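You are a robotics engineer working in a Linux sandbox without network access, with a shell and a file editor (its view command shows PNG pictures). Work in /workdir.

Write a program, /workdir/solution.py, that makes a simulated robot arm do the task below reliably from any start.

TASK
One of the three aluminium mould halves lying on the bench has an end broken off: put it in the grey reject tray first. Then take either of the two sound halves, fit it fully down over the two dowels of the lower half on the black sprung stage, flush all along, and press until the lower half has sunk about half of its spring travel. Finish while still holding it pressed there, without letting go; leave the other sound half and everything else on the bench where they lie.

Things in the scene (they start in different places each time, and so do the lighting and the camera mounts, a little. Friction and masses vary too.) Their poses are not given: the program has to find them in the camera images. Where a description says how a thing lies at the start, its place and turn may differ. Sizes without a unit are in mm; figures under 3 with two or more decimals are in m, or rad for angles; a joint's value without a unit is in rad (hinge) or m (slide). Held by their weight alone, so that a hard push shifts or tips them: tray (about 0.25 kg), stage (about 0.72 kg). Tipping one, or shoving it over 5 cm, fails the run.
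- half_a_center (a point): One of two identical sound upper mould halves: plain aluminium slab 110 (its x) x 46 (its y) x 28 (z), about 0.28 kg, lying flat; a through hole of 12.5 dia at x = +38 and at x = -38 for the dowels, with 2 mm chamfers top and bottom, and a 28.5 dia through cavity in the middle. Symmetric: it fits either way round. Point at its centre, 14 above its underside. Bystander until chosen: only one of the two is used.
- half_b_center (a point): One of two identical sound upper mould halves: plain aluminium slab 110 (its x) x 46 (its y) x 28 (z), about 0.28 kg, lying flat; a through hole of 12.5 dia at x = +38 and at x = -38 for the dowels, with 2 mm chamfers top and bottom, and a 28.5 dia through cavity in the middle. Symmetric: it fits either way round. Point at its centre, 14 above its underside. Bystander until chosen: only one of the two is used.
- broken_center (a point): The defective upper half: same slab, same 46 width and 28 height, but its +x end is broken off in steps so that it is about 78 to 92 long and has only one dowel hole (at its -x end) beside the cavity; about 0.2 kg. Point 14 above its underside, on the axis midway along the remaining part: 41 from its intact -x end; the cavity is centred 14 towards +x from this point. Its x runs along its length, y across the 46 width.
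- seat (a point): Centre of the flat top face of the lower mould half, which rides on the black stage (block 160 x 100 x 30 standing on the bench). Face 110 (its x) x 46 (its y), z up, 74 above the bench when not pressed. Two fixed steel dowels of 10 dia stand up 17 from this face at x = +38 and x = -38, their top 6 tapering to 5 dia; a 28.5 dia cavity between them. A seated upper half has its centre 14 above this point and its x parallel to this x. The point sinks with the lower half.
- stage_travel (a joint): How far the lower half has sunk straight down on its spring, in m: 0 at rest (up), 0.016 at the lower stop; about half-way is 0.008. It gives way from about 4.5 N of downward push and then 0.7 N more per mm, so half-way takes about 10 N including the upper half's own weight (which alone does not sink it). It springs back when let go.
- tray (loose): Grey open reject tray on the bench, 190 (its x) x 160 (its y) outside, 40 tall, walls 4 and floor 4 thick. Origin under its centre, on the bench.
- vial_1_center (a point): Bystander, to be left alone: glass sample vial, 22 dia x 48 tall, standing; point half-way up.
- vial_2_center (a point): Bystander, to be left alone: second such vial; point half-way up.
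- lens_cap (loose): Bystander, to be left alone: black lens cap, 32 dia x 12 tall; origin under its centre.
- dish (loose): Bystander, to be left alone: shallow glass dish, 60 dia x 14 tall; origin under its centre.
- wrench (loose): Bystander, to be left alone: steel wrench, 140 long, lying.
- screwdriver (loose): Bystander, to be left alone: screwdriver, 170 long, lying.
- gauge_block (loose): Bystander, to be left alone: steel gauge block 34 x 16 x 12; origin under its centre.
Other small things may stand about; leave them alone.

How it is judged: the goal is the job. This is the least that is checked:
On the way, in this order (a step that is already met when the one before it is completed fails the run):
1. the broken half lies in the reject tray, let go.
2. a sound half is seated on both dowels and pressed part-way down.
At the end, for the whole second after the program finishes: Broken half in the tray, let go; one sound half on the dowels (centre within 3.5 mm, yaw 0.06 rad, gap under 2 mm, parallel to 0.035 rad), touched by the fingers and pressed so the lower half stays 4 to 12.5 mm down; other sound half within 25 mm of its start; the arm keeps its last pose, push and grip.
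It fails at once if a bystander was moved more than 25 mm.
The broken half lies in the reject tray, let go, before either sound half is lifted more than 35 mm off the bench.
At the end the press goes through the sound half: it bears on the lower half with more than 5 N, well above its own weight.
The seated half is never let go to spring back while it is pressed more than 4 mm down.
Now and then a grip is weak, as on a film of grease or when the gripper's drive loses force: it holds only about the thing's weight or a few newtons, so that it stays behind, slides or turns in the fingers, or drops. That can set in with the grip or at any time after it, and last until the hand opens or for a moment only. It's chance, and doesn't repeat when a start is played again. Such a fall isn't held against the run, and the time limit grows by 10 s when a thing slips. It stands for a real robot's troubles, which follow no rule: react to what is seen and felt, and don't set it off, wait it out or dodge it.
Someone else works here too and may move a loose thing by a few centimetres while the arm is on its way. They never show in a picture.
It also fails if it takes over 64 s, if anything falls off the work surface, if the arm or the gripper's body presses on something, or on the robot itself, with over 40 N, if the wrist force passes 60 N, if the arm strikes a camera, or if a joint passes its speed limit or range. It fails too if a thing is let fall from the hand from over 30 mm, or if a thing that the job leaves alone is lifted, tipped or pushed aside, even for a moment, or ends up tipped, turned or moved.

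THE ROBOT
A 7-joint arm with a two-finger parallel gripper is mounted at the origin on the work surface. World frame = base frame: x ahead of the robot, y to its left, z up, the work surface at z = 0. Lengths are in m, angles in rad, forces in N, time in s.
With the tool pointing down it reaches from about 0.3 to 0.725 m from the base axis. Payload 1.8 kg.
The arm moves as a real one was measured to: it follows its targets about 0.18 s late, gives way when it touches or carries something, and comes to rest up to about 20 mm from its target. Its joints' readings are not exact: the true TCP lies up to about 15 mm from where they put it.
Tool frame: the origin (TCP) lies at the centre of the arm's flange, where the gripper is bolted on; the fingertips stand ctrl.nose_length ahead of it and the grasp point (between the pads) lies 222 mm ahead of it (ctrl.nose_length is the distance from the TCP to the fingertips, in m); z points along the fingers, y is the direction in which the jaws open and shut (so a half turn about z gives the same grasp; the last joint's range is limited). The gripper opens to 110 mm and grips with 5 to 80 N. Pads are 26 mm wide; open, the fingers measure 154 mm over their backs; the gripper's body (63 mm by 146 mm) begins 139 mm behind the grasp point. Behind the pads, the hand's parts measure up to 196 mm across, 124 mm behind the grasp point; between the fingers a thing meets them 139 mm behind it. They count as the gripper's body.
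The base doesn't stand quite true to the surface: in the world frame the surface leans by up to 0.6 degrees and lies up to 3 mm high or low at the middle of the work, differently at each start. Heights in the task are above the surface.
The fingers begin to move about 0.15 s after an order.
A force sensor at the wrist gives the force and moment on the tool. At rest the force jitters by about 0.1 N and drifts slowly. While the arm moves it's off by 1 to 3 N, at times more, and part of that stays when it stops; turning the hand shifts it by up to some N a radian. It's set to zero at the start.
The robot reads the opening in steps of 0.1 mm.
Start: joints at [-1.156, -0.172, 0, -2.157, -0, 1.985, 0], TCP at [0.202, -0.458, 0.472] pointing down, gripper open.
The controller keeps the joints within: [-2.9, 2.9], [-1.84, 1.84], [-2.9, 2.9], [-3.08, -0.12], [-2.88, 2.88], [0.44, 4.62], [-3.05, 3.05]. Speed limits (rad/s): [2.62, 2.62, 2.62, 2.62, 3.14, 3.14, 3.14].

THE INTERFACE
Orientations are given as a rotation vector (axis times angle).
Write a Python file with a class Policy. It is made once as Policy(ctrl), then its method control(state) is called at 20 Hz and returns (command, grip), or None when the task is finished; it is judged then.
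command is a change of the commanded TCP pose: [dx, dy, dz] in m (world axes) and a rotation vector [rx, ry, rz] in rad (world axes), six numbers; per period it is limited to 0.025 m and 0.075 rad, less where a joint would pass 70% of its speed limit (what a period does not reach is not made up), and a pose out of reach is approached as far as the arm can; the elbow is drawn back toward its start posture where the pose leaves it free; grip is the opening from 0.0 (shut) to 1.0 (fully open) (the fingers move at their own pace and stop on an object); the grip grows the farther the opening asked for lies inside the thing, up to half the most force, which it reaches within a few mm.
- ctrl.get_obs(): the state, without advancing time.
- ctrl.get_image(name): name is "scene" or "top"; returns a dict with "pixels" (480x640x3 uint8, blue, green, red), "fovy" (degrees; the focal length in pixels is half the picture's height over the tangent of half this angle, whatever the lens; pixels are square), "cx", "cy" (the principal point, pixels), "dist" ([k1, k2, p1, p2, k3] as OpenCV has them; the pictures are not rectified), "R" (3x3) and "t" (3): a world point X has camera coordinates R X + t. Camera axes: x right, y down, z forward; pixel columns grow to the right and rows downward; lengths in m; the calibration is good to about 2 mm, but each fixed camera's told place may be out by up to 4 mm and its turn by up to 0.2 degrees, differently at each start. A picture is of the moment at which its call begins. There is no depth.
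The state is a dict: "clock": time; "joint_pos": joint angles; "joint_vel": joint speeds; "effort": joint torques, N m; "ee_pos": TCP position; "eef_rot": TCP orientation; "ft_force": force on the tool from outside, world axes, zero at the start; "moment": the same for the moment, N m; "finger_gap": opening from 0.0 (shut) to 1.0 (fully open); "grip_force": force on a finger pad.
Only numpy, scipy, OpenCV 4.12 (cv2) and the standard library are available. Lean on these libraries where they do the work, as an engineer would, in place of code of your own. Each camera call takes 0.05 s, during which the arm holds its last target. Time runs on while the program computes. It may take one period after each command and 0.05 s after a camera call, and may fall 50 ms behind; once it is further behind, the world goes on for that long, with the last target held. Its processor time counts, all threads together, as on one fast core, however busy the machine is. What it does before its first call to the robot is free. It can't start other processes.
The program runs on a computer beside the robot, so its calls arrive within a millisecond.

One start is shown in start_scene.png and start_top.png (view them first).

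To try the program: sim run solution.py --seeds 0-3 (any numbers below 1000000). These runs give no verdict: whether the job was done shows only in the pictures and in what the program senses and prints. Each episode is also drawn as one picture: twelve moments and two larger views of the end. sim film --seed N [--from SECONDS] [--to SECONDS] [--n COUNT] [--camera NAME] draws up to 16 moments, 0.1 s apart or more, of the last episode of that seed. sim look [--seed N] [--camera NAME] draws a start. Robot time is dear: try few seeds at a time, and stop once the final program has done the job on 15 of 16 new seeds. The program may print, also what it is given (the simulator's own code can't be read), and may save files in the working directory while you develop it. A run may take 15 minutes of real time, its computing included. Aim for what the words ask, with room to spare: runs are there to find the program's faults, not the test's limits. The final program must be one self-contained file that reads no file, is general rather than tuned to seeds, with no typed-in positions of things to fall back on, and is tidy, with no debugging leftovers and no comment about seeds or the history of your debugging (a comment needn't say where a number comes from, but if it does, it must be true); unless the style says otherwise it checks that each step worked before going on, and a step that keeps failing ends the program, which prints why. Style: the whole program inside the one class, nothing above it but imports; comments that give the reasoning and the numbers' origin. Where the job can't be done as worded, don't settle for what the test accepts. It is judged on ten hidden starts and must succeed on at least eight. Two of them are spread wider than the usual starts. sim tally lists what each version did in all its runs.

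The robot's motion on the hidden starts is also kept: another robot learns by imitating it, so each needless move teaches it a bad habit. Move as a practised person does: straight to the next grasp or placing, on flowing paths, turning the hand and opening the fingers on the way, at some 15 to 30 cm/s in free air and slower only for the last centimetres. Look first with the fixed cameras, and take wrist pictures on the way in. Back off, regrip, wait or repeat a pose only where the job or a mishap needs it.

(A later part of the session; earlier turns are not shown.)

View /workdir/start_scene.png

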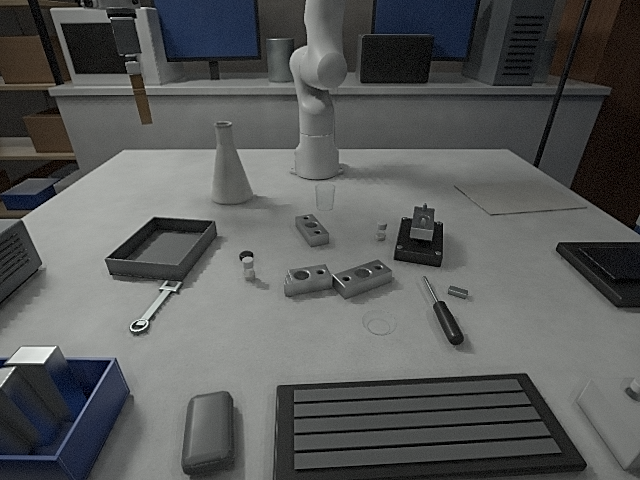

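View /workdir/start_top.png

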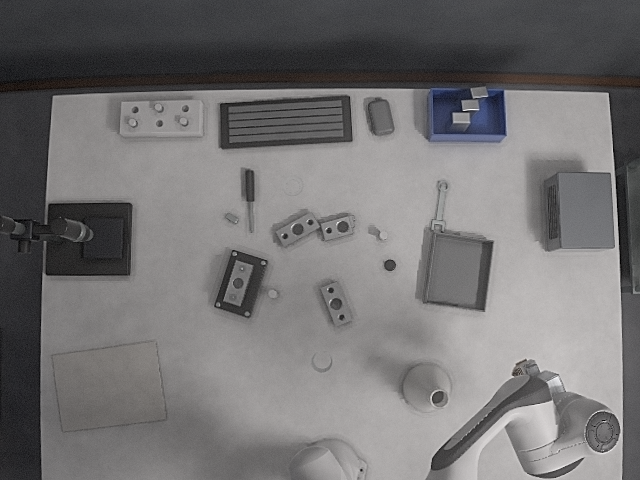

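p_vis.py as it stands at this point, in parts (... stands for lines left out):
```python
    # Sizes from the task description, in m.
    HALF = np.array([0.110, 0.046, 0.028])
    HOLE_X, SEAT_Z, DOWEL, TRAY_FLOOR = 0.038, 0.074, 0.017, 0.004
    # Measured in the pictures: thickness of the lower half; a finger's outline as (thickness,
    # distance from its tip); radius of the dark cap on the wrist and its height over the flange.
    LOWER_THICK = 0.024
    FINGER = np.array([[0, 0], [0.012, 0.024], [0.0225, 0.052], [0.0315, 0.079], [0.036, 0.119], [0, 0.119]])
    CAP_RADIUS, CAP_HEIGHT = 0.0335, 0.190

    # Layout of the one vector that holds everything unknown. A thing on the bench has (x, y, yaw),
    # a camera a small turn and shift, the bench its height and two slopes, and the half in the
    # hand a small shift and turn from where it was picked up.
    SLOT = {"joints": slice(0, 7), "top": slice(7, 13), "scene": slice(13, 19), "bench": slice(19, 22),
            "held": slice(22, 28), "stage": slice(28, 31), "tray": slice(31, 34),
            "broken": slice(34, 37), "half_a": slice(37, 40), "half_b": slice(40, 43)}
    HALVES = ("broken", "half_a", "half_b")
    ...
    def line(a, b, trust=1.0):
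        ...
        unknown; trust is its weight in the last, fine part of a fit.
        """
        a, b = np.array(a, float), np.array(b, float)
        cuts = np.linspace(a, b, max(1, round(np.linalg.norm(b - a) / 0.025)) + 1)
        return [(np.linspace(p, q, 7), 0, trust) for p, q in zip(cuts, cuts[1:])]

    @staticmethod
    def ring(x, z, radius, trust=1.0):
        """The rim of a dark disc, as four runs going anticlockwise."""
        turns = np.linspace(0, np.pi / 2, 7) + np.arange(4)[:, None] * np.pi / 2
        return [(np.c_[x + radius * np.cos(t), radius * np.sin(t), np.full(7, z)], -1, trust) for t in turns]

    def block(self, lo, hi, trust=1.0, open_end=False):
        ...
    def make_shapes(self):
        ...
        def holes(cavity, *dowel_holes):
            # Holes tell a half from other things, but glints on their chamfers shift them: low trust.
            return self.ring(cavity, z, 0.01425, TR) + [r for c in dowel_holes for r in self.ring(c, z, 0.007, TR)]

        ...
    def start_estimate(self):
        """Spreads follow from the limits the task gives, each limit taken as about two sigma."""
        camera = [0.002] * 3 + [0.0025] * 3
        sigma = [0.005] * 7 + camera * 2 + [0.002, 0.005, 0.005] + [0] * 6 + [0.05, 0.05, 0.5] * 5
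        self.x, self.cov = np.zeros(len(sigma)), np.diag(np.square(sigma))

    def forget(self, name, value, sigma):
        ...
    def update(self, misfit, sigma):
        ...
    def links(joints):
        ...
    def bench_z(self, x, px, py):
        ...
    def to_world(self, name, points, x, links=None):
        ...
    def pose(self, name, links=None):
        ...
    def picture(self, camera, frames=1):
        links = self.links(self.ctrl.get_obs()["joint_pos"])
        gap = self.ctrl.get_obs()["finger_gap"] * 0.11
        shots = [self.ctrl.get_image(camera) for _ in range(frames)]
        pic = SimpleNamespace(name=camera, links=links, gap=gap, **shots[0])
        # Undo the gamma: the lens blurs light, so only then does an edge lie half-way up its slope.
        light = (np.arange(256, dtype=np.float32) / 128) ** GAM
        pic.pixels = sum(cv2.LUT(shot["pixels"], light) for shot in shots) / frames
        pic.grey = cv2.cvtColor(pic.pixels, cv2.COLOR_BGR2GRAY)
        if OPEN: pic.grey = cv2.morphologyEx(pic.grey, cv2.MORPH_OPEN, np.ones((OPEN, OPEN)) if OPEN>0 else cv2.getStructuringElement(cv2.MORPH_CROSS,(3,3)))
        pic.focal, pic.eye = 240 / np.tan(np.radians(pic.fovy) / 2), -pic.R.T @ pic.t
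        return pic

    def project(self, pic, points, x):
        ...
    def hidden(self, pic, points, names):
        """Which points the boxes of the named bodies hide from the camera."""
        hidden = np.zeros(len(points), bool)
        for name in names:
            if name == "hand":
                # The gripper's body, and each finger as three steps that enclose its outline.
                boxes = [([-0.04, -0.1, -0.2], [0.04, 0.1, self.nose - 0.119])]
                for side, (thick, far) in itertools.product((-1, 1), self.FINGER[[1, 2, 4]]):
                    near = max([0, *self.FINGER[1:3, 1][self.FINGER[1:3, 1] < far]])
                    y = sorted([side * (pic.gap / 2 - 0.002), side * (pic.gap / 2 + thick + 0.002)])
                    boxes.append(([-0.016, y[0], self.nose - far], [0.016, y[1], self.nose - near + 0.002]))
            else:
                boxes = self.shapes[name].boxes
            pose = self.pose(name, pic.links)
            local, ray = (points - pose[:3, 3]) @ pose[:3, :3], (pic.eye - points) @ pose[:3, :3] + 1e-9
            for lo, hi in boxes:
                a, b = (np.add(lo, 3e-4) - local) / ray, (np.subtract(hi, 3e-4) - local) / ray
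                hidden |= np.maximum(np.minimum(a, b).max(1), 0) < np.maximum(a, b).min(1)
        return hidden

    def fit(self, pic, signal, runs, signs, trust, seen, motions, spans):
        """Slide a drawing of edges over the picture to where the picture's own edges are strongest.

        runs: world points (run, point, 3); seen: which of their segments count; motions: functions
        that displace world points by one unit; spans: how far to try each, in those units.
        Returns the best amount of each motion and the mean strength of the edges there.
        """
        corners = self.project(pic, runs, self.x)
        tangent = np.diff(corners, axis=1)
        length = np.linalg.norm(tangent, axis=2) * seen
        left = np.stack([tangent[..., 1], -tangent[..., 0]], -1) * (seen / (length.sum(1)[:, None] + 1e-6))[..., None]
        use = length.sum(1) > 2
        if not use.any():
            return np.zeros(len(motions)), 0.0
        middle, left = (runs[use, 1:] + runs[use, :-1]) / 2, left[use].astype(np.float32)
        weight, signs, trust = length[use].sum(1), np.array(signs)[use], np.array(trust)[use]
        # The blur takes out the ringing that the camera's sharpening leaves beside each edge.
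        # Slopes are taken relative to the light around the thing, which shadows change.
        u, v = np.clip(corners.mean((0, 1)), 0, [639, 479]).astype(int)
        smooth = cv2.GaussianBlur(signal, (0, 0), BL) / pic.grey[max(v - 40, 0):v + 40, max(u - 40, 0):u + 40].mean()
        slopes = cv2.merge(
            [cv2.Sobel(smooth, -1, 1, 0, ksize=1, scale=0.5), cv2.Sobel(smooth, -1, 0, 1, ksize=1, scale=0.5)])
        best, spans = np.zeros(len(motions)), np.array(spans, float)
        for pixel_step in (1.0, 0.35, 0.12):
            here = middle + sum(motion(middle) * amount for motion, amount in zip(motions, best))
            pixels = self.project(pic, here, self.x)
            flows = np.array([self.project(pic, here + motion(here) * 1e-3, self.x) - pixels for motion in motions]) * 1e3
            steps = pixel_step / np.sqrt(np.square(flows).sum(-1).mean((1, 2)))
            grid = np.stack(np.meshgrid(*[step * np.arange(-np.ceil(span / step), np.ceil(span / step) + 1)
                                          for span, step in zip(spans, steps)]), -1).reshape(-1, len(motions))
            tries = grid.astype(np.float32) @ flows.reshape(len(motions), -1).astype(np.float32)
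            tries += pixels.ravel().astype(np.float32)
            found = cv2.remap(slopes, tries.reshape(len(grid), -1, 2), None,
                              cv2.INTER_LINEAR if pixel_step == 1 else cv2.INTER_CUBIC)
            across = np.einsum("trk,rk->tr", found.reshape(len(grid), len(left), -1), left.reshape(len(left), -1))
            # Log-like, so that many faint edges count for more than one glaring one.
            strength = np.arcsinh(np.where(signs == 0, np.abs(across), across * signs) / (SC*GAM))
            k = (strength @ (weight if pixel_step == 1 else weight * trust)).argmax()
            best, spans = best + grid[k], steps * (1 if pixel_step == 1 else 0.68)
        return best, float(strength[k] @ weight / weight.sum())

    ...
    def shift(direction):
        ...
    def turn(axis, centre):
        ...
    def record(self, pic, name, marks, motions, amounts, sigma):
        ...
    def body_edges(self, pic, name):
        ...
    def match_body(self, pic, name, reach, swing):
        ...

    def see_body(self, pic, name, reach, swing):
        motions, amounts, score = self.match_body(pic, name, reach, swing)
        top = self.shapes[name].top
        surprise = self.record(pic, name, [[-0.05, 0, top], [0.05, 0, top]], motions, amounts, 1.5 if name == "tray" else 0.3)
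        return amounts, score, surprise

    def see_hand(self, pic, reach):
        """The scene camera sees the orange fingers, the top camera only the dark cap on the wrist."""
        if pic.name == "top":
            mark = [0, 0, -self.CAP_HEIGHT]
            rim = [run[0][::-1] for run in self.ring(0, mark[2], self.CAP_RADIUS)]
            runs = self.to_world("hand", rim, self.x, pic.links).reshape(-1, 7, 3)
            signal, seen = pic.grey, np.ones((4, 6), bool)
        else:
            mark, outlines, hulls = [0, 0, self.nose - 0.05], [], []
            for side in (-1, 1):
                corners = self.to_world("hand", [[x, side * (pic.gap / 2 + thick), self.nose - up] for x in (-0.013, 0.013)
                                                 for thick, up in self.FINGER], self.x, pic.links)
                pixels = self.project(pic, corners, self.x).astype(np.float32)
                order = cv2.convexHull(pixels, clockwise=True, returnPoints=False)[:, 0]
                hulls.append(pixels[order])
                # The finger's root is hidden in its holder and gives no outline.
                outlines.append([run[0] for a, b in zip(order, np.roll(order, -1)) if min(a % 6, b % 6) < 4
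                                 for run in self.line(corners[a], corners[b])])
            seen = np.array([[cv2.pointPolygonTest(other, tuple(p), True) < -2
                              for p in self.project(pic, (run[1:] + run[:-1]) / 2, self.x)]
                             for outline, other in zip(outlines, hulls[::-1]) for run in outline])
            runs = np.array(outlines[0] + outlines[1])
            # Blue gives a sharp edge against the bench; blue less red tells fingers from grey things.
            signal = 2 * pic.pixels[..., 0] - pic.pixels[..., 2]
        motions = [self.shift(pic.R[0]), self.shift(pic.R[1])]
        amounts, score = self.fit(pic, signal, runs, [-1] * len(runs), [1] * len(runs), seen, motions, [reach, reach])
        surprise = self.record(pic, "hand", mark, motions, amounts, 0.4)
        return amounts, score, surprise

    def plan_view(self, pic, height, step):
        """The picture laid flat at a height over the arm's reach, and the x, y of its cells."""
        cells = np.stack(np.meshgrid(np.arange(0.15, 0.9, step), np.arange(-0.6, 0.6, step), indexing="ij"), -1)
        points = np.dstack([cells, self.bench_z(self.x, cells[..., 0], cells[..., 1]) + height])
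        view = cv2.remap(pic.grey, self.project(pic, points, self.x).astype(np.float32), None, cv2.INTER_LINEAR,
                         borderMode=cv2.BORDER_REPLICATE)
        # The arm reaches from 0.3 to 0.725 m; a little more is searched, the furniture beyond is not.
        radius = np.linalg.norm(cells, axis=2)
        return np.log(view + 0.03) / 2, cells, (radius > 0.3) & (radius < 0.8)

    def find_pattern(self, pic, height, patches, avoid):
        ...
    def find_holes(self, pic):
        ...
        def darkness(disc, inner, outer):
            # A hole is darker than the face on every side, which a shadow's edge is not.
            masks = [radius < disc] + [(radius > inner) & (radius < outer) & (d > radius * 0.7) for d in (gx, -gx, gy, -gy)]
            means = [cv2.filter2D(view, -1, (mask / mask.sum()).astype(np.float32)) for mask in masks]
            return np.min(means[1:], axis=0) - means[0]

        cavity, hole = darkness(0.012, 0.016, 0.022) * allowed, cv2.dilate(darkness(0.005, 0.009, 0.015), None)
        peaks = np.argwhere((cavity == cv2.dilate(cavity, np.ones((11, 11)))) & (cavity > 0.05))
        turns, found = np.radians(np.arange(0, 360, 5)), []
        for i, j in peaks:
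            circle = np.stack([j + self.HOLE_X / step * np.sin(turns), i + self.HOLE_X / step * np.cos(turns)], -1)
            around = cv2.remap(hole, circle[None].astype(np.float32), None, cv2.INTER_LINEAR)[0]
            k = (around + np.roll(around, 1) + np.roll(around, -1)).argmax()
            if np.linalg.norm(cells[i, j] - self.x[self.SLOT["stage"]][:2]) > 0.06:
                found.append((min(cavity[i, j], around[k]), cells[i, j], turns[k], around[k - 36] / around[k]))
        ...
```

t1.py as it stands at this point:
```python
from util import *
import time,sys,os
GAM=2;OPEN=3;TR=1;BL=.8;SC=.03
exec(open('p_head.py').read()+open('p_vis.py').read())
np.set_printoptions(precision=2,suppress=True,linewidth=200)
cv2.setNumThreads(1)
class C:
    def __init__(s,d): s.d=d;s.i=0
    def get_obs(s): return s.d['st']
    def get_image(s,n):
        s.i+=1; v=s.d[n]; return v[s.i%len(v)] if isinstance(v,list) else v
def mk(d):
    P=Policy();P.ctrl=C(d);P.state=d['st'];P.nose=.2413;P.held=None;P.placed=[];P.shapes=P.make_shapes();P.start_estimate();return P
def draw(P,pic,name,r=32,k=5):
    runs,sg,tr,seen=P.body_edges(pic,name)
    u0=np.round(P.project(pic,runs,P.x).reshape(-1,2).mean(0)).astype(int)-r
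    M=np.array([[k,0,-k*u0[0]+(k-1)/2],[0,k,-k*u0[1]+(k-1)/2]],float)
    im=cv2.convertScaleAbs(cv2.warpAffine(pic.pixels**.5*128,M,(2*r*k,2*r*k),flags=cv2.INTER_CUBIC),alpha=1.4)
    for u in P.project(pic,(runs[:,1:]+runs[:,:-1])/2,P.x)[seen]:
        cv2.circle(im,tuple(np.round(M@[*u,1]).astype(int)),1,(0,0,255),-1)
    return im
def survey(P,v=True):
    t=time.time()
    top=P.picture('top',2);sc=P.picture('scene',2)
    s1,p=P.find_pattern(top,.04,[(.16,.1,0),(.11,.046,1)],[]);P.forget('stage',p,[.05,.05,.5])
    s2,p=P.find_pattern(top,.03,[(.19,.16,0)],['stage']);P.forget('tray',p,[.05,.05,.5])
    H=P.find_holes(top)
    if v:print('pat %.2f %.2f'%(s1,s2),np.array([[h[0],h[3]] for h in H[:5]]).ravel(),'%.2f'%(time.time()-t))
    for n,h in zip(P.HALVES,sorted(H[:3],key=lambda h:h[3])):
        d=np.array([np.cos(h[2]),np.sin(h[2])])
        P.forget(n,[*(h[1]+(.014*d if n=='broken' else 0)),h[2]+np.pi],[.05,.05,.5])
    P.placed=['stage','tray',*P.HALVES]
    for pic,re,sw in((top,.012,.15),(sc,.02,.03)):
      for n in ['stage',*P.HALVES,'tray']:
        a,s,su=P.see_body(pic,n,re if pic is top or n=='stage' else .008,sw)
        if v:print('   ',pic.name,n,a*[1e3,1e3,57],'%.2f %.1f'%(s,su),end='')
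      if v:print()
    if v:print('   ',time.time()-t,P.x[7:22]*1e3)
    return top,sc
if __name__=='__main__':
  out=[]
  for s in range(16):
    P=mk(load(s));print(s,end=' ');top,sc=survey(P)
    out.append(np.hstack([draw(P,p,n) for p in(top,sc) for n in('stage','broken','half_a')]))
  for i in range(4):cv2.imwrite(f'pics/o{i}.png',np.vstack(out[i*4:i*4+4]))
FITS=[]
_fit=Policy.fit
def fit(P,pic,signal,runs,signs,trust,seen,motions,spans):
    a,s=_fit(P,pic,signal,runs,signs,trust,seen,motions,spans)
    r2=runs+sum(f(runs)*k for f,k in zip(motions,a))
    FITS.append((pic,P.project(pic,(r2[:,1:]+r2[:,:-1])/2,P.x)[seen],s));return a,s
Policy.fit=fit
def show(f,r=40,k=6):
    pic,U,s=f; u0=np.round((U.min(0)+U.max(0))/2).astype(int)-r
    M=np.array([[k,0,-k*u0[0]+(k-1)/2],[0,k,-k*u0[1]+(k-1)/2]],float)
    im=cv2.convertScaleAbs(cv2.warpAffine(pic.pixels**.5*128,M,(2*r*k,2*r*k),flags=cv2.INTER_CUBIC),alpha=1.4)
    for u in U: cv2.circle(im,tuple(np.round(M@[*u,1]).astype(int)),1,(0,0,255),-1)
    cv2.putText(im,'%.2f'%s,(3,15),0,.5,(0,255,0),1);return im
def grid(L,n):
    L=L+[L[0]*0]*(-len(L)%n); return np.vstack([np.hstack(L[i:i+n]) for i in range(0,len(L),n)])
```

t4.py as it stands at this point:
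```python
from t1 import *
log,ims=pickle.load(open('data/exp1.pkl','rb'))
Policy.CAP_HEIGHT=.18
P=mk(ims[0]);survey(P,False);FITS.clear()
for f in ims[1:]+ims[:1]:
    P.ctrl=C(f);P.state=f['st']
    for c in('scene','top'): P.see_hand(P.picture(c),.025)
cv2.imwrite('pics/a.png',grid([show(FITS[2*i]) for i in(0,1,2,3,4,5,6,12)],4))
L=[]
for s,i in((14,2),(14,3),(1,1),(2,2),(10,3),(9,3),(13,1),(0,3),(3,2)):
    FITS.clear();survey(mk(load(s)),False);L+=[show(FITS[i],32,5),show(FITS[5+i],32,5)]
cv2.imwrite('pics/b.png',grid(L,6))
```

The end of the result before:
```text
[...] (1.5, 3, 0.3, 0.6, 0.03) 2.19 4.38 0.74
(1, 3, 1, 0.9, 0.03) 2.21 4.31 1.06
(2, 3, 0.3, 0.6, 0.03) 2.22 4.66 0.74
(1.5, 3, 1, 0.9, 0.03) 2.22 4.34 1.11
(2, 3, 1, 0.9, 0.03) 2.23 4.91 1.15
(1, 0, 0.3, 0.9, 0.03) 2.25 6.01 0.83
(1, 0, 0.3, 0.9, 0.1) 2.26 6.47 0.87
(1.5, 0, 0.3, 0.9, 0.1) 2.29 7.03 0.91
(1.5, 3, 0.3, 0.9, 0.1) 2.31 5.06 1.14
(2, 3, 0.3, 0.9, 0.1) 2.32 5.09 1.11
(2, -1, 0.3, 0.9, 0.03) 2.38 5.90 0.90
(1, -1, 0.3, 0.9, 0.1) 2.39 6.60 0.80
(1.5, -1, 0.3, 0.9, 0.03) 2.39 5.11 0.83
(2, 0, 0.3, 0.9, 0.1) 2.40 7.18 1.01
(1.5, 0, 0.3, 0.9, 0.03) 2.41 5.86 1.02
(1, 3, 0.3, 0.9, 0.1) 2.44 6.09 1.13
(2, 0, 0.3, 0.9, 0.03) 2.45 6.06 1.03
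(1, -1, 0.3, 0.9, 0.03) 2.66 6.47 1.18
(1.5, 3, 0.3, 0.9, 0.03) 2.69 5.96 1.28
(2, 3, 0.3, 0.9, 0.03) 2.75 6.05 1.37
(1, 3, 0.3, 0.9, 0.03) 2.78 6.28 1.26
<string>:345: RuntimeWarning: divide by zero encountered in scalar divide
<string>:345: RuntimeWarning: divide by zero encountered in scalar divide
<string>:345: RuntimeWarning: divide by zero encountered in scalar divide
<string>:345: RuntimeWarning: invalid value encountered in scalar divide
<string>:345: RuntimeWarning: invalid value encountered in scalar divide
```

```bash
cd /workdir; python3 - <<'E'
s=open('p_vis.py').read()
def rep(a,b,n=1):
    global s
    assert a in s,a
    s=s.replace(a,b)
rep("""        if OPEN: pic.grey = cv2.morphologyEx(pic.grey, cv2.MORPH_OPEN, np.ones((OPEN, OPEN)) if OPEN>0 else cv2.getStructuringElement(cv2.MORPH_CROSS,(3,3)))
""","""        # Thin glints on the bevels would pull edges aside; an opening takes them out.
        pic.grey = cv2.morphologyEx(pic.grey, cv2.MORPH_OPEN, cv2.getStructuringElement(cv2.MORPH_CROSS, (3, 3)))
""")
rep("""            # Holes tell a half from other things, but glints on their chamfers shift them: low trust.
""","""            # A dowel hole's rim is taken half-way up its chamfer.
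""")
rep("0.01425, TR)","0.01425)");rep("0.007, TR)","0.007)")
rep("def ring(x, z, radius, trust=1.0)","def ring(x, z, radius)");rep("-1, trust) for t","-1, 1.0) for t")
rep("** GAM\n","** 1.5\n");rep("(0, 0), BL)","(0, 0), 0.6)");rep("(SC*GAM)","0.15")
rep("Undo the gamma: the lens blurs light, so only then does an edge lie half-way up its slope.","Undo most of the gamma, which makes bright things look larger than they are.")
rep("np.log(view + 0.03) / 2","np.log(view + 0.05) / 1.5")
rep("around[k - 36] / around[k]","around[k - 36] / max(around[k], 0.01)")
rep("CAP_HEIGHT = 0.0335, 0.190","CAP_HEIGHT = 0.0335, 0.180")
a=s.index("    def see_hand");b=s.index("    def plan_view")
s=s[:a]+'''    def see_hand(self, pic, reach):
        """The scene camera sees fingers and gripper body, the top camera the dark cap on the wrist."""
        motions = [self.shift(pic.R[0]), self.shift(pic.R[1])]
        if pic.name == "top":
            marks = [[0, 0, -self.CAP_HEIGHT]]
            rim = [run[0][::-1] for run in self.ring(0, -self.CAP_HEIGHT, self.CAP_RADIUS)]
            runs = self.to_world("hand", rim, self.x, pic.links).reshape(-1, 7, 3)
            amounts, score = self.fit(pic, pic.grey, runs, [-1] * 4, [1] * 4, np.ones((4, 6), bool), motions, [reach] * 2)
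        else:
            marks, runs, hulls = [[0, 0, 0.08], [0, 0, 0.2]], [], []
            for side in (-1, 1):
                corners = self.to_world("hand", [[x, side * (pic.gap / 2 + thick), self.nose - up] for x in (-self.FW, self.FW)
                                                 for thick, up in self.FINGER], self.x, pic.links)
                pixels = self.project(pic, corners, self.x).astype(np.float32)
                order = cv2.convexHull(pixels, clockwise=True, returnPoints=False)[:, 0]
                hulls.append(pixels[order])
                # The finger's root sits in its holder and gives no outline.
                runs += [run[0] for a, b in zip(order, np.roll(order, -1)) if min(a % 6, b % 6) < 4
                         for run in self.line(corners[a], corners[b])]
            signs = [-1] * len(runs)
            body = [run[0] for run in self.block(*self.BODY) if run[0][:, 2].max() > self.BODY[0][2]]
            runs = np.concatenate([runs, self.to_world("hand", body, self.x, pic.links).reshape(-1, 7, 3)])
            middle = ((runs[:, 1:] + runs[:, :-1]) / 2).reshape(-1, 3)
            seen = np.array([max(cv2.pointPolygonTest(hull, tuple(p), True) for hull in hulls) < 0.1
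                             for p in self.project(pic, middle, self.x)])
            seen &= ~self.inside_shadow(pic, middle, self.pose("hand", pic.links), [self.BODY])
            motions.append(self.turn(pic.R[2], middle.mean(0)))
            # Orange is darkest in the blue channel.
            amounts, score = self.fit(pic, pic.pixels[..., 0], runs, signs + [0] * len(body), [1] * len(runs),
                                      seen.reshape(-1, 6), motions, [reach, reach, reach * 1.5])
        surprise = self.record(pic, "hand", marks, motions, amounts, 0.4)
        return amounts, score, surprise

'''+s[b:]
a=s.index("            pose = self.pose(name, pic.links)\n            local");b=s.index("    def fit(")
s=s[:a]+'''            hidden |= self.inside_shadow(pic, points, self.pose(name, pic.links), boxes)
        return hidden

    @staticmethod
    def inside_shadow(pic, points, pose, boxes):
        """Whether the ray from each point to the camera passes through one of a body's boxes."""
        local, ray = (points - pose[:3, 3]) @ pose[:3, :3], (pic.eye - points) @ pose[:3, :3] + 1e-9
        # Shrunk a little, so that a box does not hide its own near edges.
        a, b = ((np.array(boxes) + [[3e-4], [-3e-4]])[:, :, None] - local).swapaxes(0, 1) / ray
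        return (np.maximum(np.minimum(a, b).max(2), 0) < np.maximum(a, b).min(2)).any(0)

'''+s[b:]
rep("    CAP_RADIUS,","    FW=.013\n    BODY = ([-0.0315, -0.073, 0.02], [0.0315, 0.073, 0.083])\n    CAP_RADIUS,")
open('p_vis.py','w').write(s)
s=open('t1.py').read()
s=s.replace("pic.pixels**.5*128","pic.pixels**(1/1.5)*128")
open('t1.py','w').write(s)
s=open('t4.py').read()
s=s.replace("show(FITS[2*i])","show(FITS[2*i],60,4)").replace("P.see_hand(P.picture(c),.025)","print(c,*P.see_hand(P.picture(c),.025))").replace("L=[]","print(P.x[:22]*1e3);exit()")
s=s.replace("log,ims","np.set_printoptions(precision=4)\nlog,ims")
open('t4.py','w').write(s)
E
python3 t4.py
```

View /workdir/pics/a.png

```text
scene [ 0.0051  0.0021 -0.0375] 1.4479308389486636 2.6791912044194204
top [ 0.001  -0.0014] 1.8550936717120694 0.9047128195611818
scene [0.0049 0.0089 0.016 ] 1.394950428185017 12.057956716916873
top [0. 0.] 1.8913506642855133 0.0
scene [ 0.0046  0.008  -0.0315] 1.5163853673170824 9.75295956163438
top [-0.0002  0.    ] 1.89700769467232 0.1937345483134659
scene [0.0075 0.0045 0.0269] 1.195165831981296 8.14217586538153
top [-0.0002  0.    ] 1.9132715151924906 0.23729388044885122
scene [ 0.002  -0.0018 -0.0466] 1.1388439881324672 4.173828748480076
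top [0.0004 0.    ] 1.548806761040455 0.46777306705356997
scene [ 0.0025 -0.0021 -0.0366] 1.2786704843041177 4.913757005317058
top [ 0.0002 -0.0004] 1.8534696354998599 0.48004331693689656
scene [ 0.0021  0.0093 -0.006 ] 1.552319706226685 12.696285791989604
top [-0.0004 -0.0002] 1.7958226656758793 0.5272075483278763
scene [0.0059 0.003  0.027 ] 1.2869823519562293 6.5377080495241096
top [ 0.0002 -0.001 ] 1.3721154609966666 0.9773972074400236
scene [ 0.      0.0137 -0.0059] 1.27813472518673 16.051394557001768
top [ 0.     -0.0006] 1.2903425351375222 0.7203279943254354
scene [0.0027 0.0121 0.0475] 1.4261626741542677 14.7809703606695
top [ 0.     -0.0002] 1.2240648340880274 0.2604894663246546
scene [0.0029 0.0122 0.0477] 1.390176018316552 14.960235888796754
top [0.0002 0.    ] 1.220914775306833 0.27069176591729965
scene [0.0032 0.0036 0.0211] 1.128597625818463 6.5373046087455355
top [-0.0002  0.    ] 1.626210739068917 0.27861483286043626
scene [-0.0002  0.0019 -0.0028] 0.9529678776174515 1.7767758165701721
top [ 0.0008 -0.0004] 1.9341008656139123 0.9461804347188023
[ 2.5106 -1.786   6.0862 -0.115  19.7913 -5.373  -0.      0.6035 -0.5745  1.2996  0.9982 -2.684  -1.3931 -2.3885  1.6474 -6.5487 -0.4027 -1.2094  1.8334 -0.6999 -0.7779  3.7572]
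```

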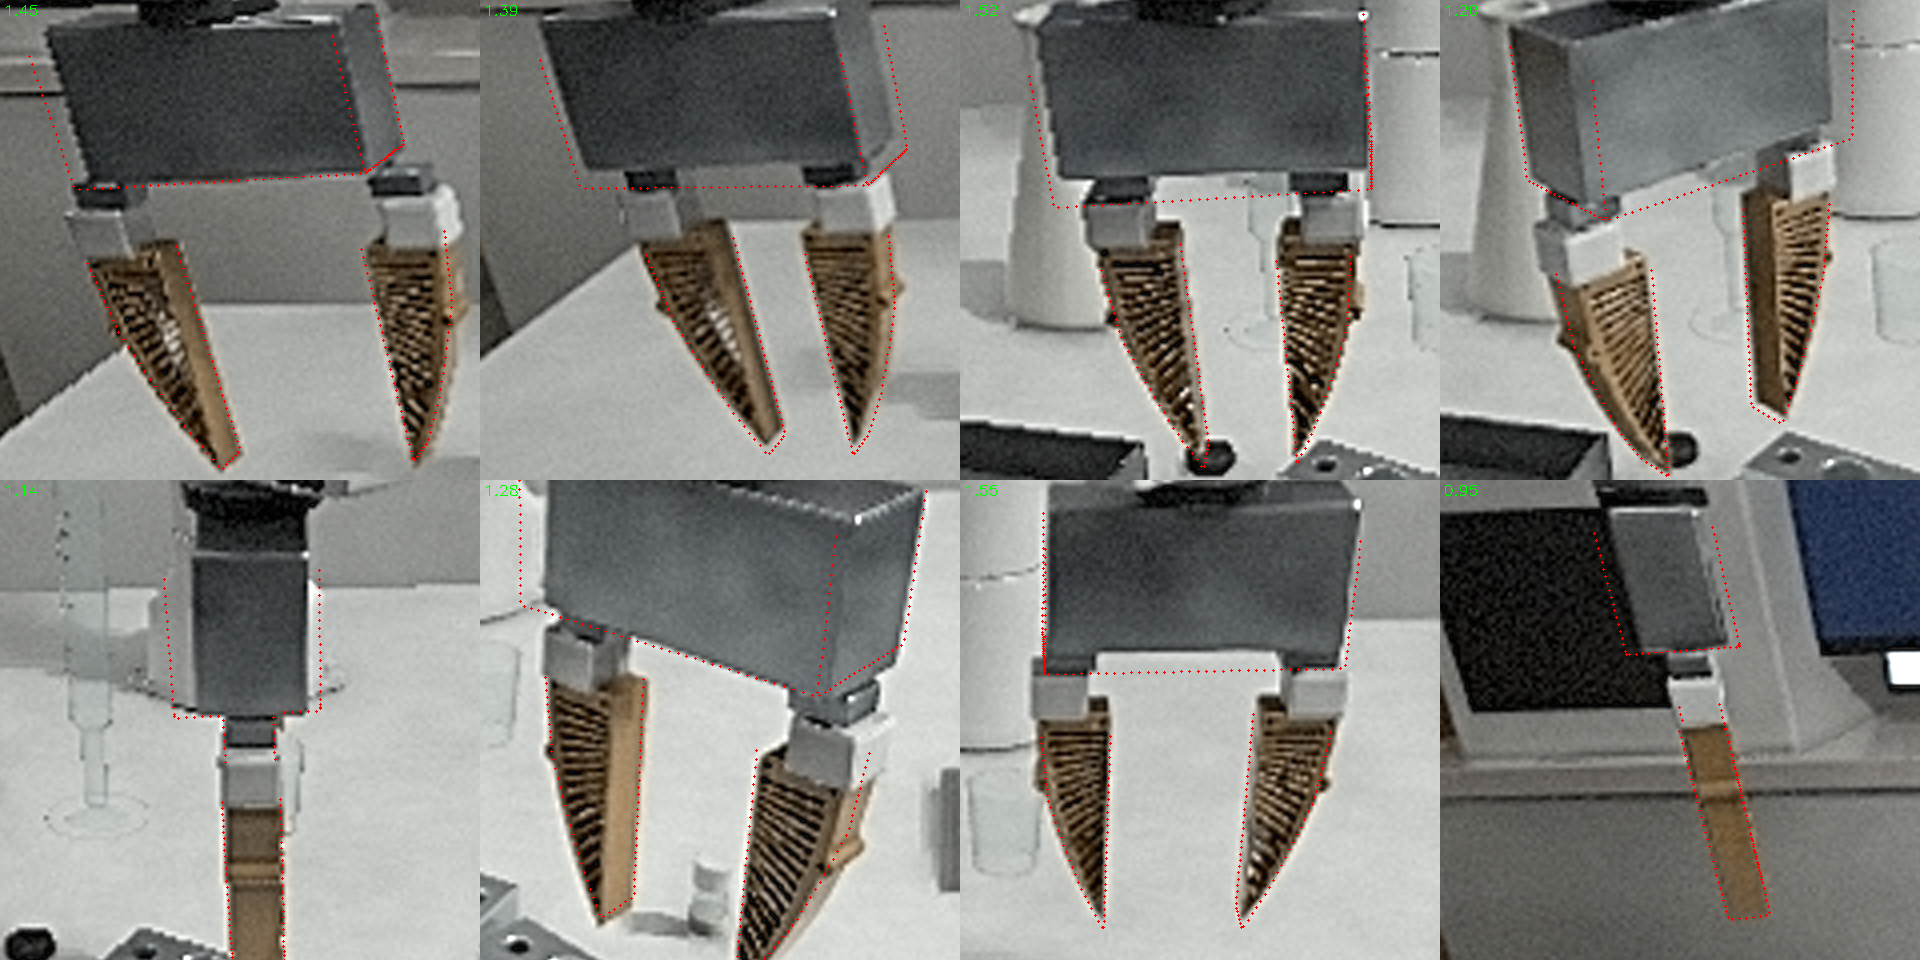

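```bash
cd /workdir; cat > t6.py <<'E'
from t1 import *
from multiprocessing import Pool
log,ims=pickle.load(open('data/exp1.pkl','rb'))
def setp(p):
    p=p/1e3
    Policy.BODY=([-p[0],-p[1],p[3]],[p[0],p[1],p[2]]);Policy.FW=p[4]
    Policy.FINGER=np.array([[p[5],0],[p[6],.024],[p[7],.052],[p[8],.079],[p[9],.119],[p[10],.119]])
p=np.array([25,73,77,5,13,0,12,22.5,31.5,36,0.]);setp(p)
P=mk(ims[0]);survey(P,False)
def seq(v):
  P=mk(ims[0]);survey(P,False);FITS.clear()
  for f in ims[1:]+ims[:1]:
    P.ctrl=C(f);P.state=f['st']
    for c in('scene','top'):
        o=P.see_hand(P.picture(c),.02)
        if v:print(c,o[0]*1e3,'%.2f %.1f'%o[1:],end='\n' if c=='top' else '   ')
  return P
P=seq(False)
pics=[]
for f in ims[:9]+ims[12:]: P.ctrl=C(f);pics.append(P.picture('scene'))
P.record=lambda *a:0
def sc(p):
    setp(p);r=np.mean([P.see_hand(pic,.006)[1] for pic in pics]);FITS.clear();return r
with Pool(4) as pool:
  for it in range(3):
    for i in range(len(p)):
        if i==3:continue
        c=[p+np.eye(len(p))[i]*d for d in(-2,-1,-.5,0,.5,1,2,3)];r=pool.map(sc,c);p=c[np.argmax(r)]
    print(p,max(r))
setp(p);P=seq(True);print(P.x[:22]*1e3)
cv2.imwrite('pics/a.png',grid([show(FITS[2*i],60,4) for i in(0,1,2,3,4,5,6,7)],4))
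E
OMP_NUM_THREADS=1 python3 t6.py
```

View /workdir/pics/a.png

```text
[23.  72.  75.   5.  12.5  0.5 10.  23.  34.5 38.   0.5] 1.6022002068688308
[23.5 71.5 75.5  5.  12.   0.5  8.  23.5 34.  39.   0. ] 1.6195364321172865
[24.  71.5 75.5  5.  12.   1.   6.  24.  34.  39.   0. ] 1.6212722796549266
scene [  9.02   9.86 -10.76] 1.72 2.9   top [4.68 2.02] 1.83 2.0
scene [0.49 0.23 9.57] 1.70 0.9   top [ 0.67 -0.43] 1.89 0.8
scene [  4.36   0.23 -16.46] 1.80 3.8   top [ 0.66 -0.66] 1.88 0.8
scene [ 1.26  0.23 -3.14] 1.47 1.8   top [ 0.23 -0.23] 1.91 0.3
scene [ 0.42  0.65 -9.69] 1.36 1.4   top [0.44 0.23] 1.52 0.5
scene [ 1.7  -0.59 -8.14] 1.72 2.5   top [ 0.67 -0.9 ] 1.86 1.1
scene [  0.25   0.73 -13.56] 1.98 1.6   top [0.   0.66] 1.78 0.7
scene [ 0.    0.24 -9.2 ] 1.73 0.8   top [ 0.   -0.22] 1.37 0.2
scene [-0.24  0.49 -9.12] 1.74 1.0   top [0.23 0.  ] 1.29 0.3
scene [-0.22  0.47 -9.11] 1.72 1.0   top [0.   0.22] 1.24 0.3
scene [  0.    -0.24 -12.3 ] 1.67 1.1   top [0.46 0.  ] 1.23 0.5
scene [  0.     0.63 -15.17] 1.58 1.9   top [0. 0.] 1.64 0.0
scene [-0.3   1.8  11.81] 1.12 2.2   top [-0.21  0.81] 1.95 0.9
[ 2.05  9.16  5.78  0.05 20.71  4.24  0.    1.39 -1.74  1.05  1.59 -0.98 -3.11 -2.85  0.74 -0.84  2.18  1.72  3.58  3.41 -2.25 10.12]
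```

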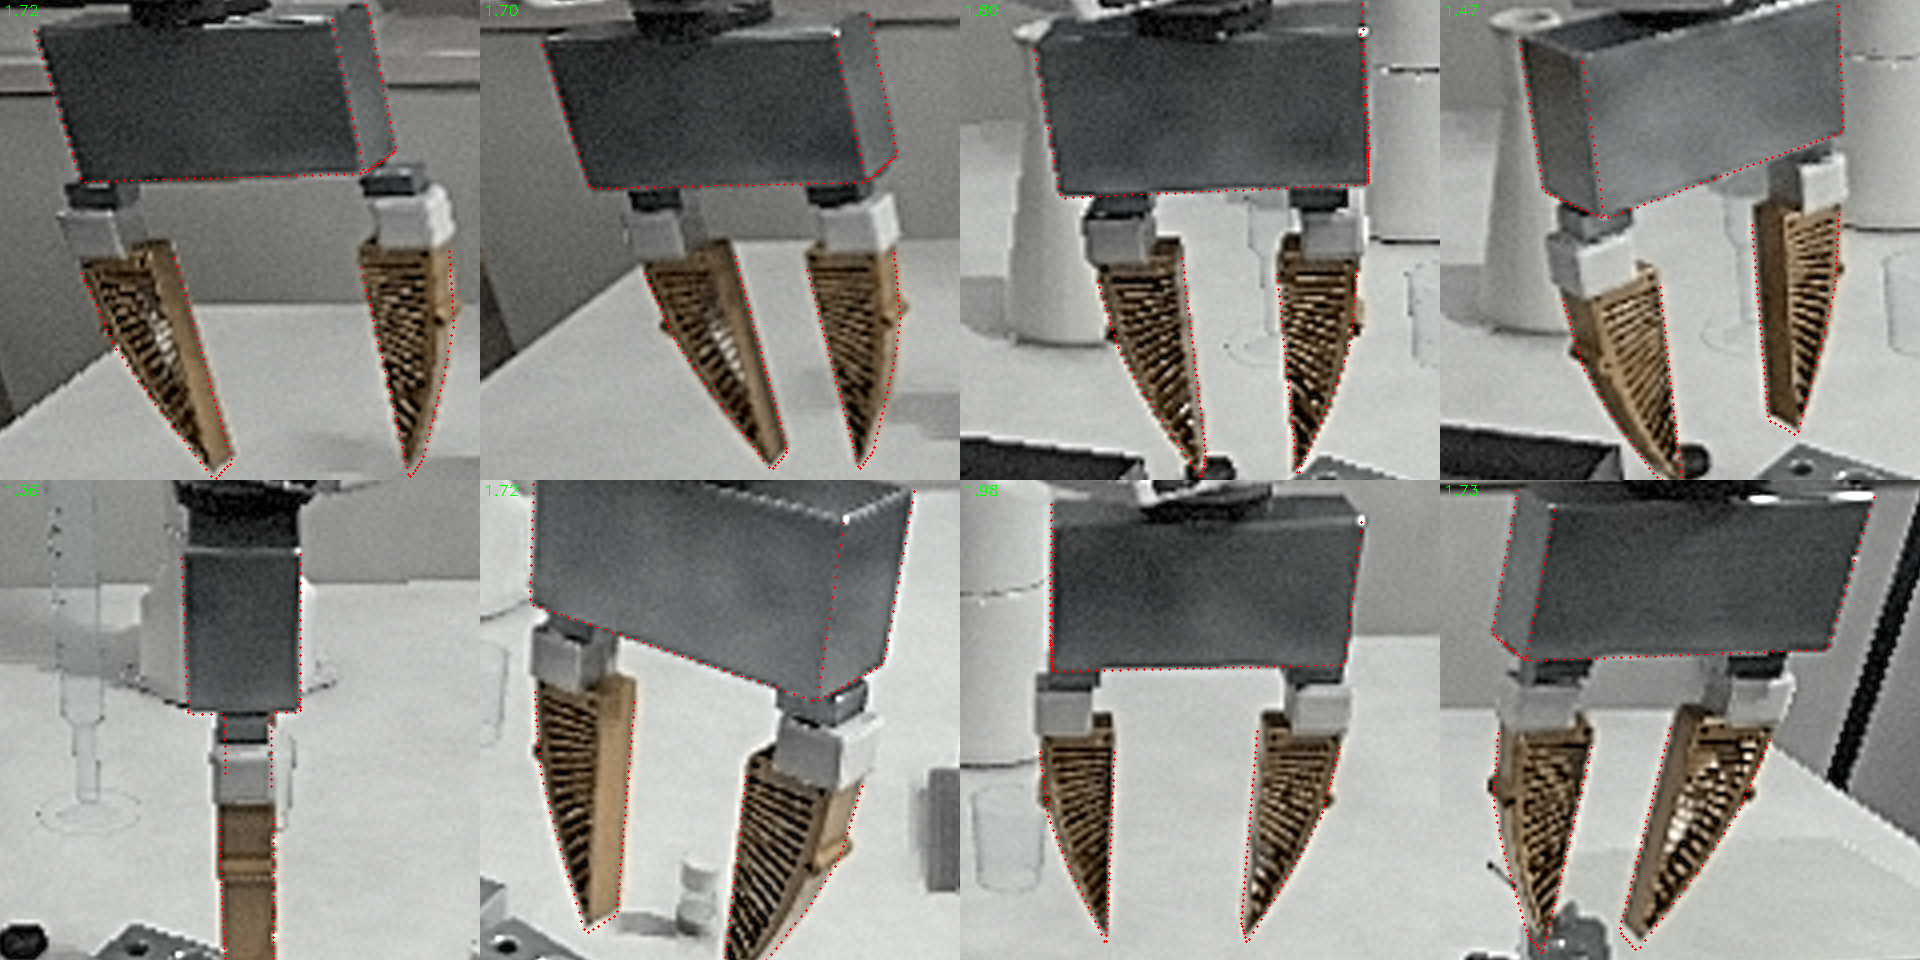

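```bash
cd /workdir; python3 - <<'E'
s=open('p_vis.py').read()
def rep(a,b,n=1):
    global s
    assert a in s,a
    s=s.replace(a,b)
rep("    FW=.013\n    BODY = ([-0.0315, -0.073, 0.02], [0.0315, 0.073, 0.083])","    BODY = ([-0.024, -0.072, 0.006], [0.024, 0.072, 0.0765])")
rep("(-self.FW, self.FW)","(-0.0122, 0.0122)")
rep("[[0, 0], [0.012, 0.024], [0.0225, 0.052], [0.0315, 0.079], [0.036, 0.119], [0, 0.119]]","[[0.0005, 0.001], [0.012, 0.024], [0.0235, 0.052], [0.034, 0.079], [0.039, 0.119], [0, 0.119]]")
rep("[0.005] * 7","[0.008] * 4 + [0.018] * 3")
open('p_vis.py','w').write(s)
E
cat > t7.py <<'E'
from t1 import *
log,ims=pickle.load(open('data/exp1.pkl','rb'))
t=np.array([l[0]['clock'] for l in log]);c=np.array([l[1] for l in log]);m=np.array([l[0]['ee_pos'] for l in log])
T=np.arange(0,t[-1],.01);u=c[np.searchsorted(t,T+1e-6)-1];mm=np.array([np.interp(T,t,m[:,i]) for i in range(3)]).T
from scipy.signal import lfilter
from scipy.ndimage import gaussian_filter1d as gf
R=[]
for d in range(0,28,2):
  for tau in(.02,.05,.08,.11,.14,.18,.22):
    a=np.exp(-.01/tau);y=lfilter([1-a],[1,-a],u-u[0],axis=0)+u[0];y=np.vstack([y[:1].repeat(d,0),y[:len(y)-d]])
    e=mm-y;R.append(((e-gf(e,60,axis=0)).std()*1e3,e.std(0)*1e3,d,tau))
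for r in sorted(R,key=lambda r:r[0])[:4]:print(r)
P=mk(ims[0]);survey(P,False);P.ctrl=C(ims[-1]);P.state=ims[-1]['st']
for cam in('top','scene'):
    pic=P.picture(cam);t0=time.time();print(cam,P.match_body(pic,'broken',.004,.05)[1:],P.match_body(pic,'broken',.045,.4)[1]*1e3,P.match_body(pic,'broken',.045,.4)[2],(time.time()-t0)/2)
L=[]
for s in range(16):
    P=mk(load(s));top,sc=survey(P,False)
    out=[]
    for pic in(top,sc):
        v,cells,al=P.plan_view(pic,.048,.002)
        gx,gy=np.mgrid[-11:12,-11:12]*.002;r=np.hypot(gx,gy)
        masks=[r<.008]+[(r>.013)&(r<.018)&(d>r*.7) for d in(gx,-gx,gy,-gy)]
        me=[cv2.filter2D(v,-1,(k/k.sum()).astype(np.float32)) for k in masks]
        out.append(me[0]-np.max(me[1:],0) if pic is top else me[0]-np.mean(me[1:],0))
    b=out[0]*al
    pk=np.argwhere((b==cv2.dilate(b,np.ones((11,11))))&(b>.01));pk=[p for p in pk if np.linalg.norm(cells[tuple(p)]-P.x[28:30])>.1]
    pk=sorted(pk,key=lambda p:-b[tuple(p)])[:4]
    obs=[cells[tuple(p)] for p in pk[:2]]
    o=[]
    for n in P.HALVES:
        Ti=np.linalg.inv(P.pose(n));best=[]
        pts={k:P.to_world(k,np.concatenate([r[0] for r in P.shapes[k].runs]),P.x) for k in P.placed if k!=n}
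        pts['vial']=np.array([[*(c+.011*np.array([np.cos(a),np.sin(a)])),0] for c in obs for a in np.arange(0,6.3,.3)])
        for k,p in pts.items():
            l=p@Ti[:3,:3].T+Ti[:3,3];l=l[abs(l[:,0])<.016]
            if len(l):best.append((round(abs(l[:,1]).min()*1e3),k))
        o.append(min(best+[(99,'')]))
    print(s,np.array([b[tuple(p)] for p in pk]),o,np.array([[np.hypot(*P.x[P.SLOT[n]][:2]),P.x[P.SLOT[n]][1]] for n in P.placed]).ravel(),round(np.degrees(P.x[30])))
    im=cv2.cvtColor(cv2.convertScaleAbs(np.exp(P.plan_view(top,.048,.002)[0]),alpha=150),8)
    for k,p in enumerate(pk):cv2.circle(im,(int(p[1]),int(p[0])),9,(0,0,255) if k<2 else (255,0,0),1)
    L.append(im[70:330,70:530])
cv2.imwrite('pics/a.png',grid(L,4))
E
OMP_NUM_THREADS=1 python3 t7.py
```

View /workdir/pics/a.png

```text
(np.float64(1.441632003931496), array([4.9 , 3.64, 1.79]), 18, 0.05)
(np.float64(1.4493543624077354), array([4.79, 3.85, 1.77]), 22, 0.02)
(np.float64(1.4832884268508553), array([5.11, 3.54, 1.82]), 20, 0.02)
(np.float64(1.4997299678559397), array([4.75, 3.89, 1.8 ]), 16, 0.08)
top (array([0.01, 0.01, 0.03]), 0.31940678992035565) [ 17.59 -10.13   8.61] 0.9486696391832189 0.05878591537475586
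scene (array([ 0.01, -0.  , -0.16]), 0.5320286771836881) [ 17.22  -8.37 -16.44] 0.8665984896700838 0.0734090805053711
0 [0.4  0.28 0.28 0.27] [(0, 'vial'), (99, ''), (99, '')] [ 0.56 -0.39  0.45  0.17  0.7   0.1   0.58  0.01  0.53 -0.12] 12
1 [0.39 0.33 0.32 0.3 ] [(99, ''), (73, 'broken'), (6, 'vial')] [ 0.55 -0.36  0.51  0.3   0.57  0.02  0.57 -0.08  0.46  0.09] 18
2 [0.34 0.32 0.28 0.26] [(96, 'half_b'), (84, 'broken'), (1, 'vial')] [ 0.57  0.38  0.61 -0.26  0.62 -0.08  0.51 -0.02  0.61  0.06] -17
3 [0.43 0.4  0.37 0.33] [(2, 'vial'), (99, ''), (4, 'vial')] [ 0.59 -0.33  0.56  0.29  0.59  0.11  0.66 -0.09  0.43  0.04] 3
4 [0.4  0.4  0.35 0.35] [(60, 'stage'), (99, ''), (1, 'vial')] [ 0.62  0.23  0.48 -0.25  0.56  0.12  0.65 -0.02  0.5  -0.07] -17
5 [0.35 0.33 0.31 0.31] [(99, ''), (0, 'vial'), (99, '')] [ 0.58 -0.33  0.54  0.29  0.7   0.06  0.66 -0.04  0.48 -0.09] -8
6 [0.25 0.24 0.21 0.21] [(99, ''), (1, 'vial'), (99, '')] [ 0.62  0.3   0.67 -0.3   0.71  0.11  0.57  0.14  0.49 -0.02] -5
7 [0.58 0.47 0.44 0.4 ] [(68, 'vial'), (99, ''), (1, 'vial')] [ 0.5  -0.28  0.67  0.26  0.61 -0.09  0.7  -0.02  0.52  0.01] -11
8 [0.43 0.42 0.41 0.32] [(99, ''), (1, 'vial'), (99, '')] [ 0.53  0.22  0.61 -0.35  0.59 -0.02  0.42 -0.14  0.44 -0.02] 11
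9 [0.42 0.34 0.34 0.34] [(99, ''), (0, 'vial'), (99, '')] [ 0.69 -0.37  0.62  0.29  0.72  0.02  0.46  0.07  0.46 -0.06] 12
10 [0.42 0.37 0.36 0.31] [(99, ''), (99, ''), (58, 'half_a')] [ 0.54  0.23  0.68 -0.33  0.53  0.06  0.65 -0.01  0.54 -0.04] -15
11 [0.45 0.39 0.36 0.36] [(99, ''), (99, ''), (8, 'vial')] [ 0.49  0.2   0.53 -0.36  0.47 -0.18  0.43 -0.08  0.61 -0.08] -19
12 [0.46 0.42 0.39 0.39] [(99, ''), (1, 'vial'), (99, '')] [ 0.61  0.27  0.6  -0.33  0.6   0.07  0.61 -0.15  0.43 -0.02] 9
13 [0.31 0.31 0.26 0.23] [(99, ''), (5, 'vial'), (99, '')] [ 0.58 -0.33  0.5   0.28  0.66 -0.01  0.52 -0.06  0.45  0.04] -9
14 [0.39 0.35 0.32 0.3 ] [(65, 'half_b'), (99, ''), (2, 'vial')] [ 0.52  0.32  0.53 -0.21  0.63  0.12  0.48  0.06  0.64  0.04] -11
15 [0.38 0.38 0.36 0.35] [(99, ''), (99, ''), (2, 'vial')] [ 0.63  0.3   0.5  -0.21  0.62 -0.03  0.49  0.13  0.45  0.03] -19
```

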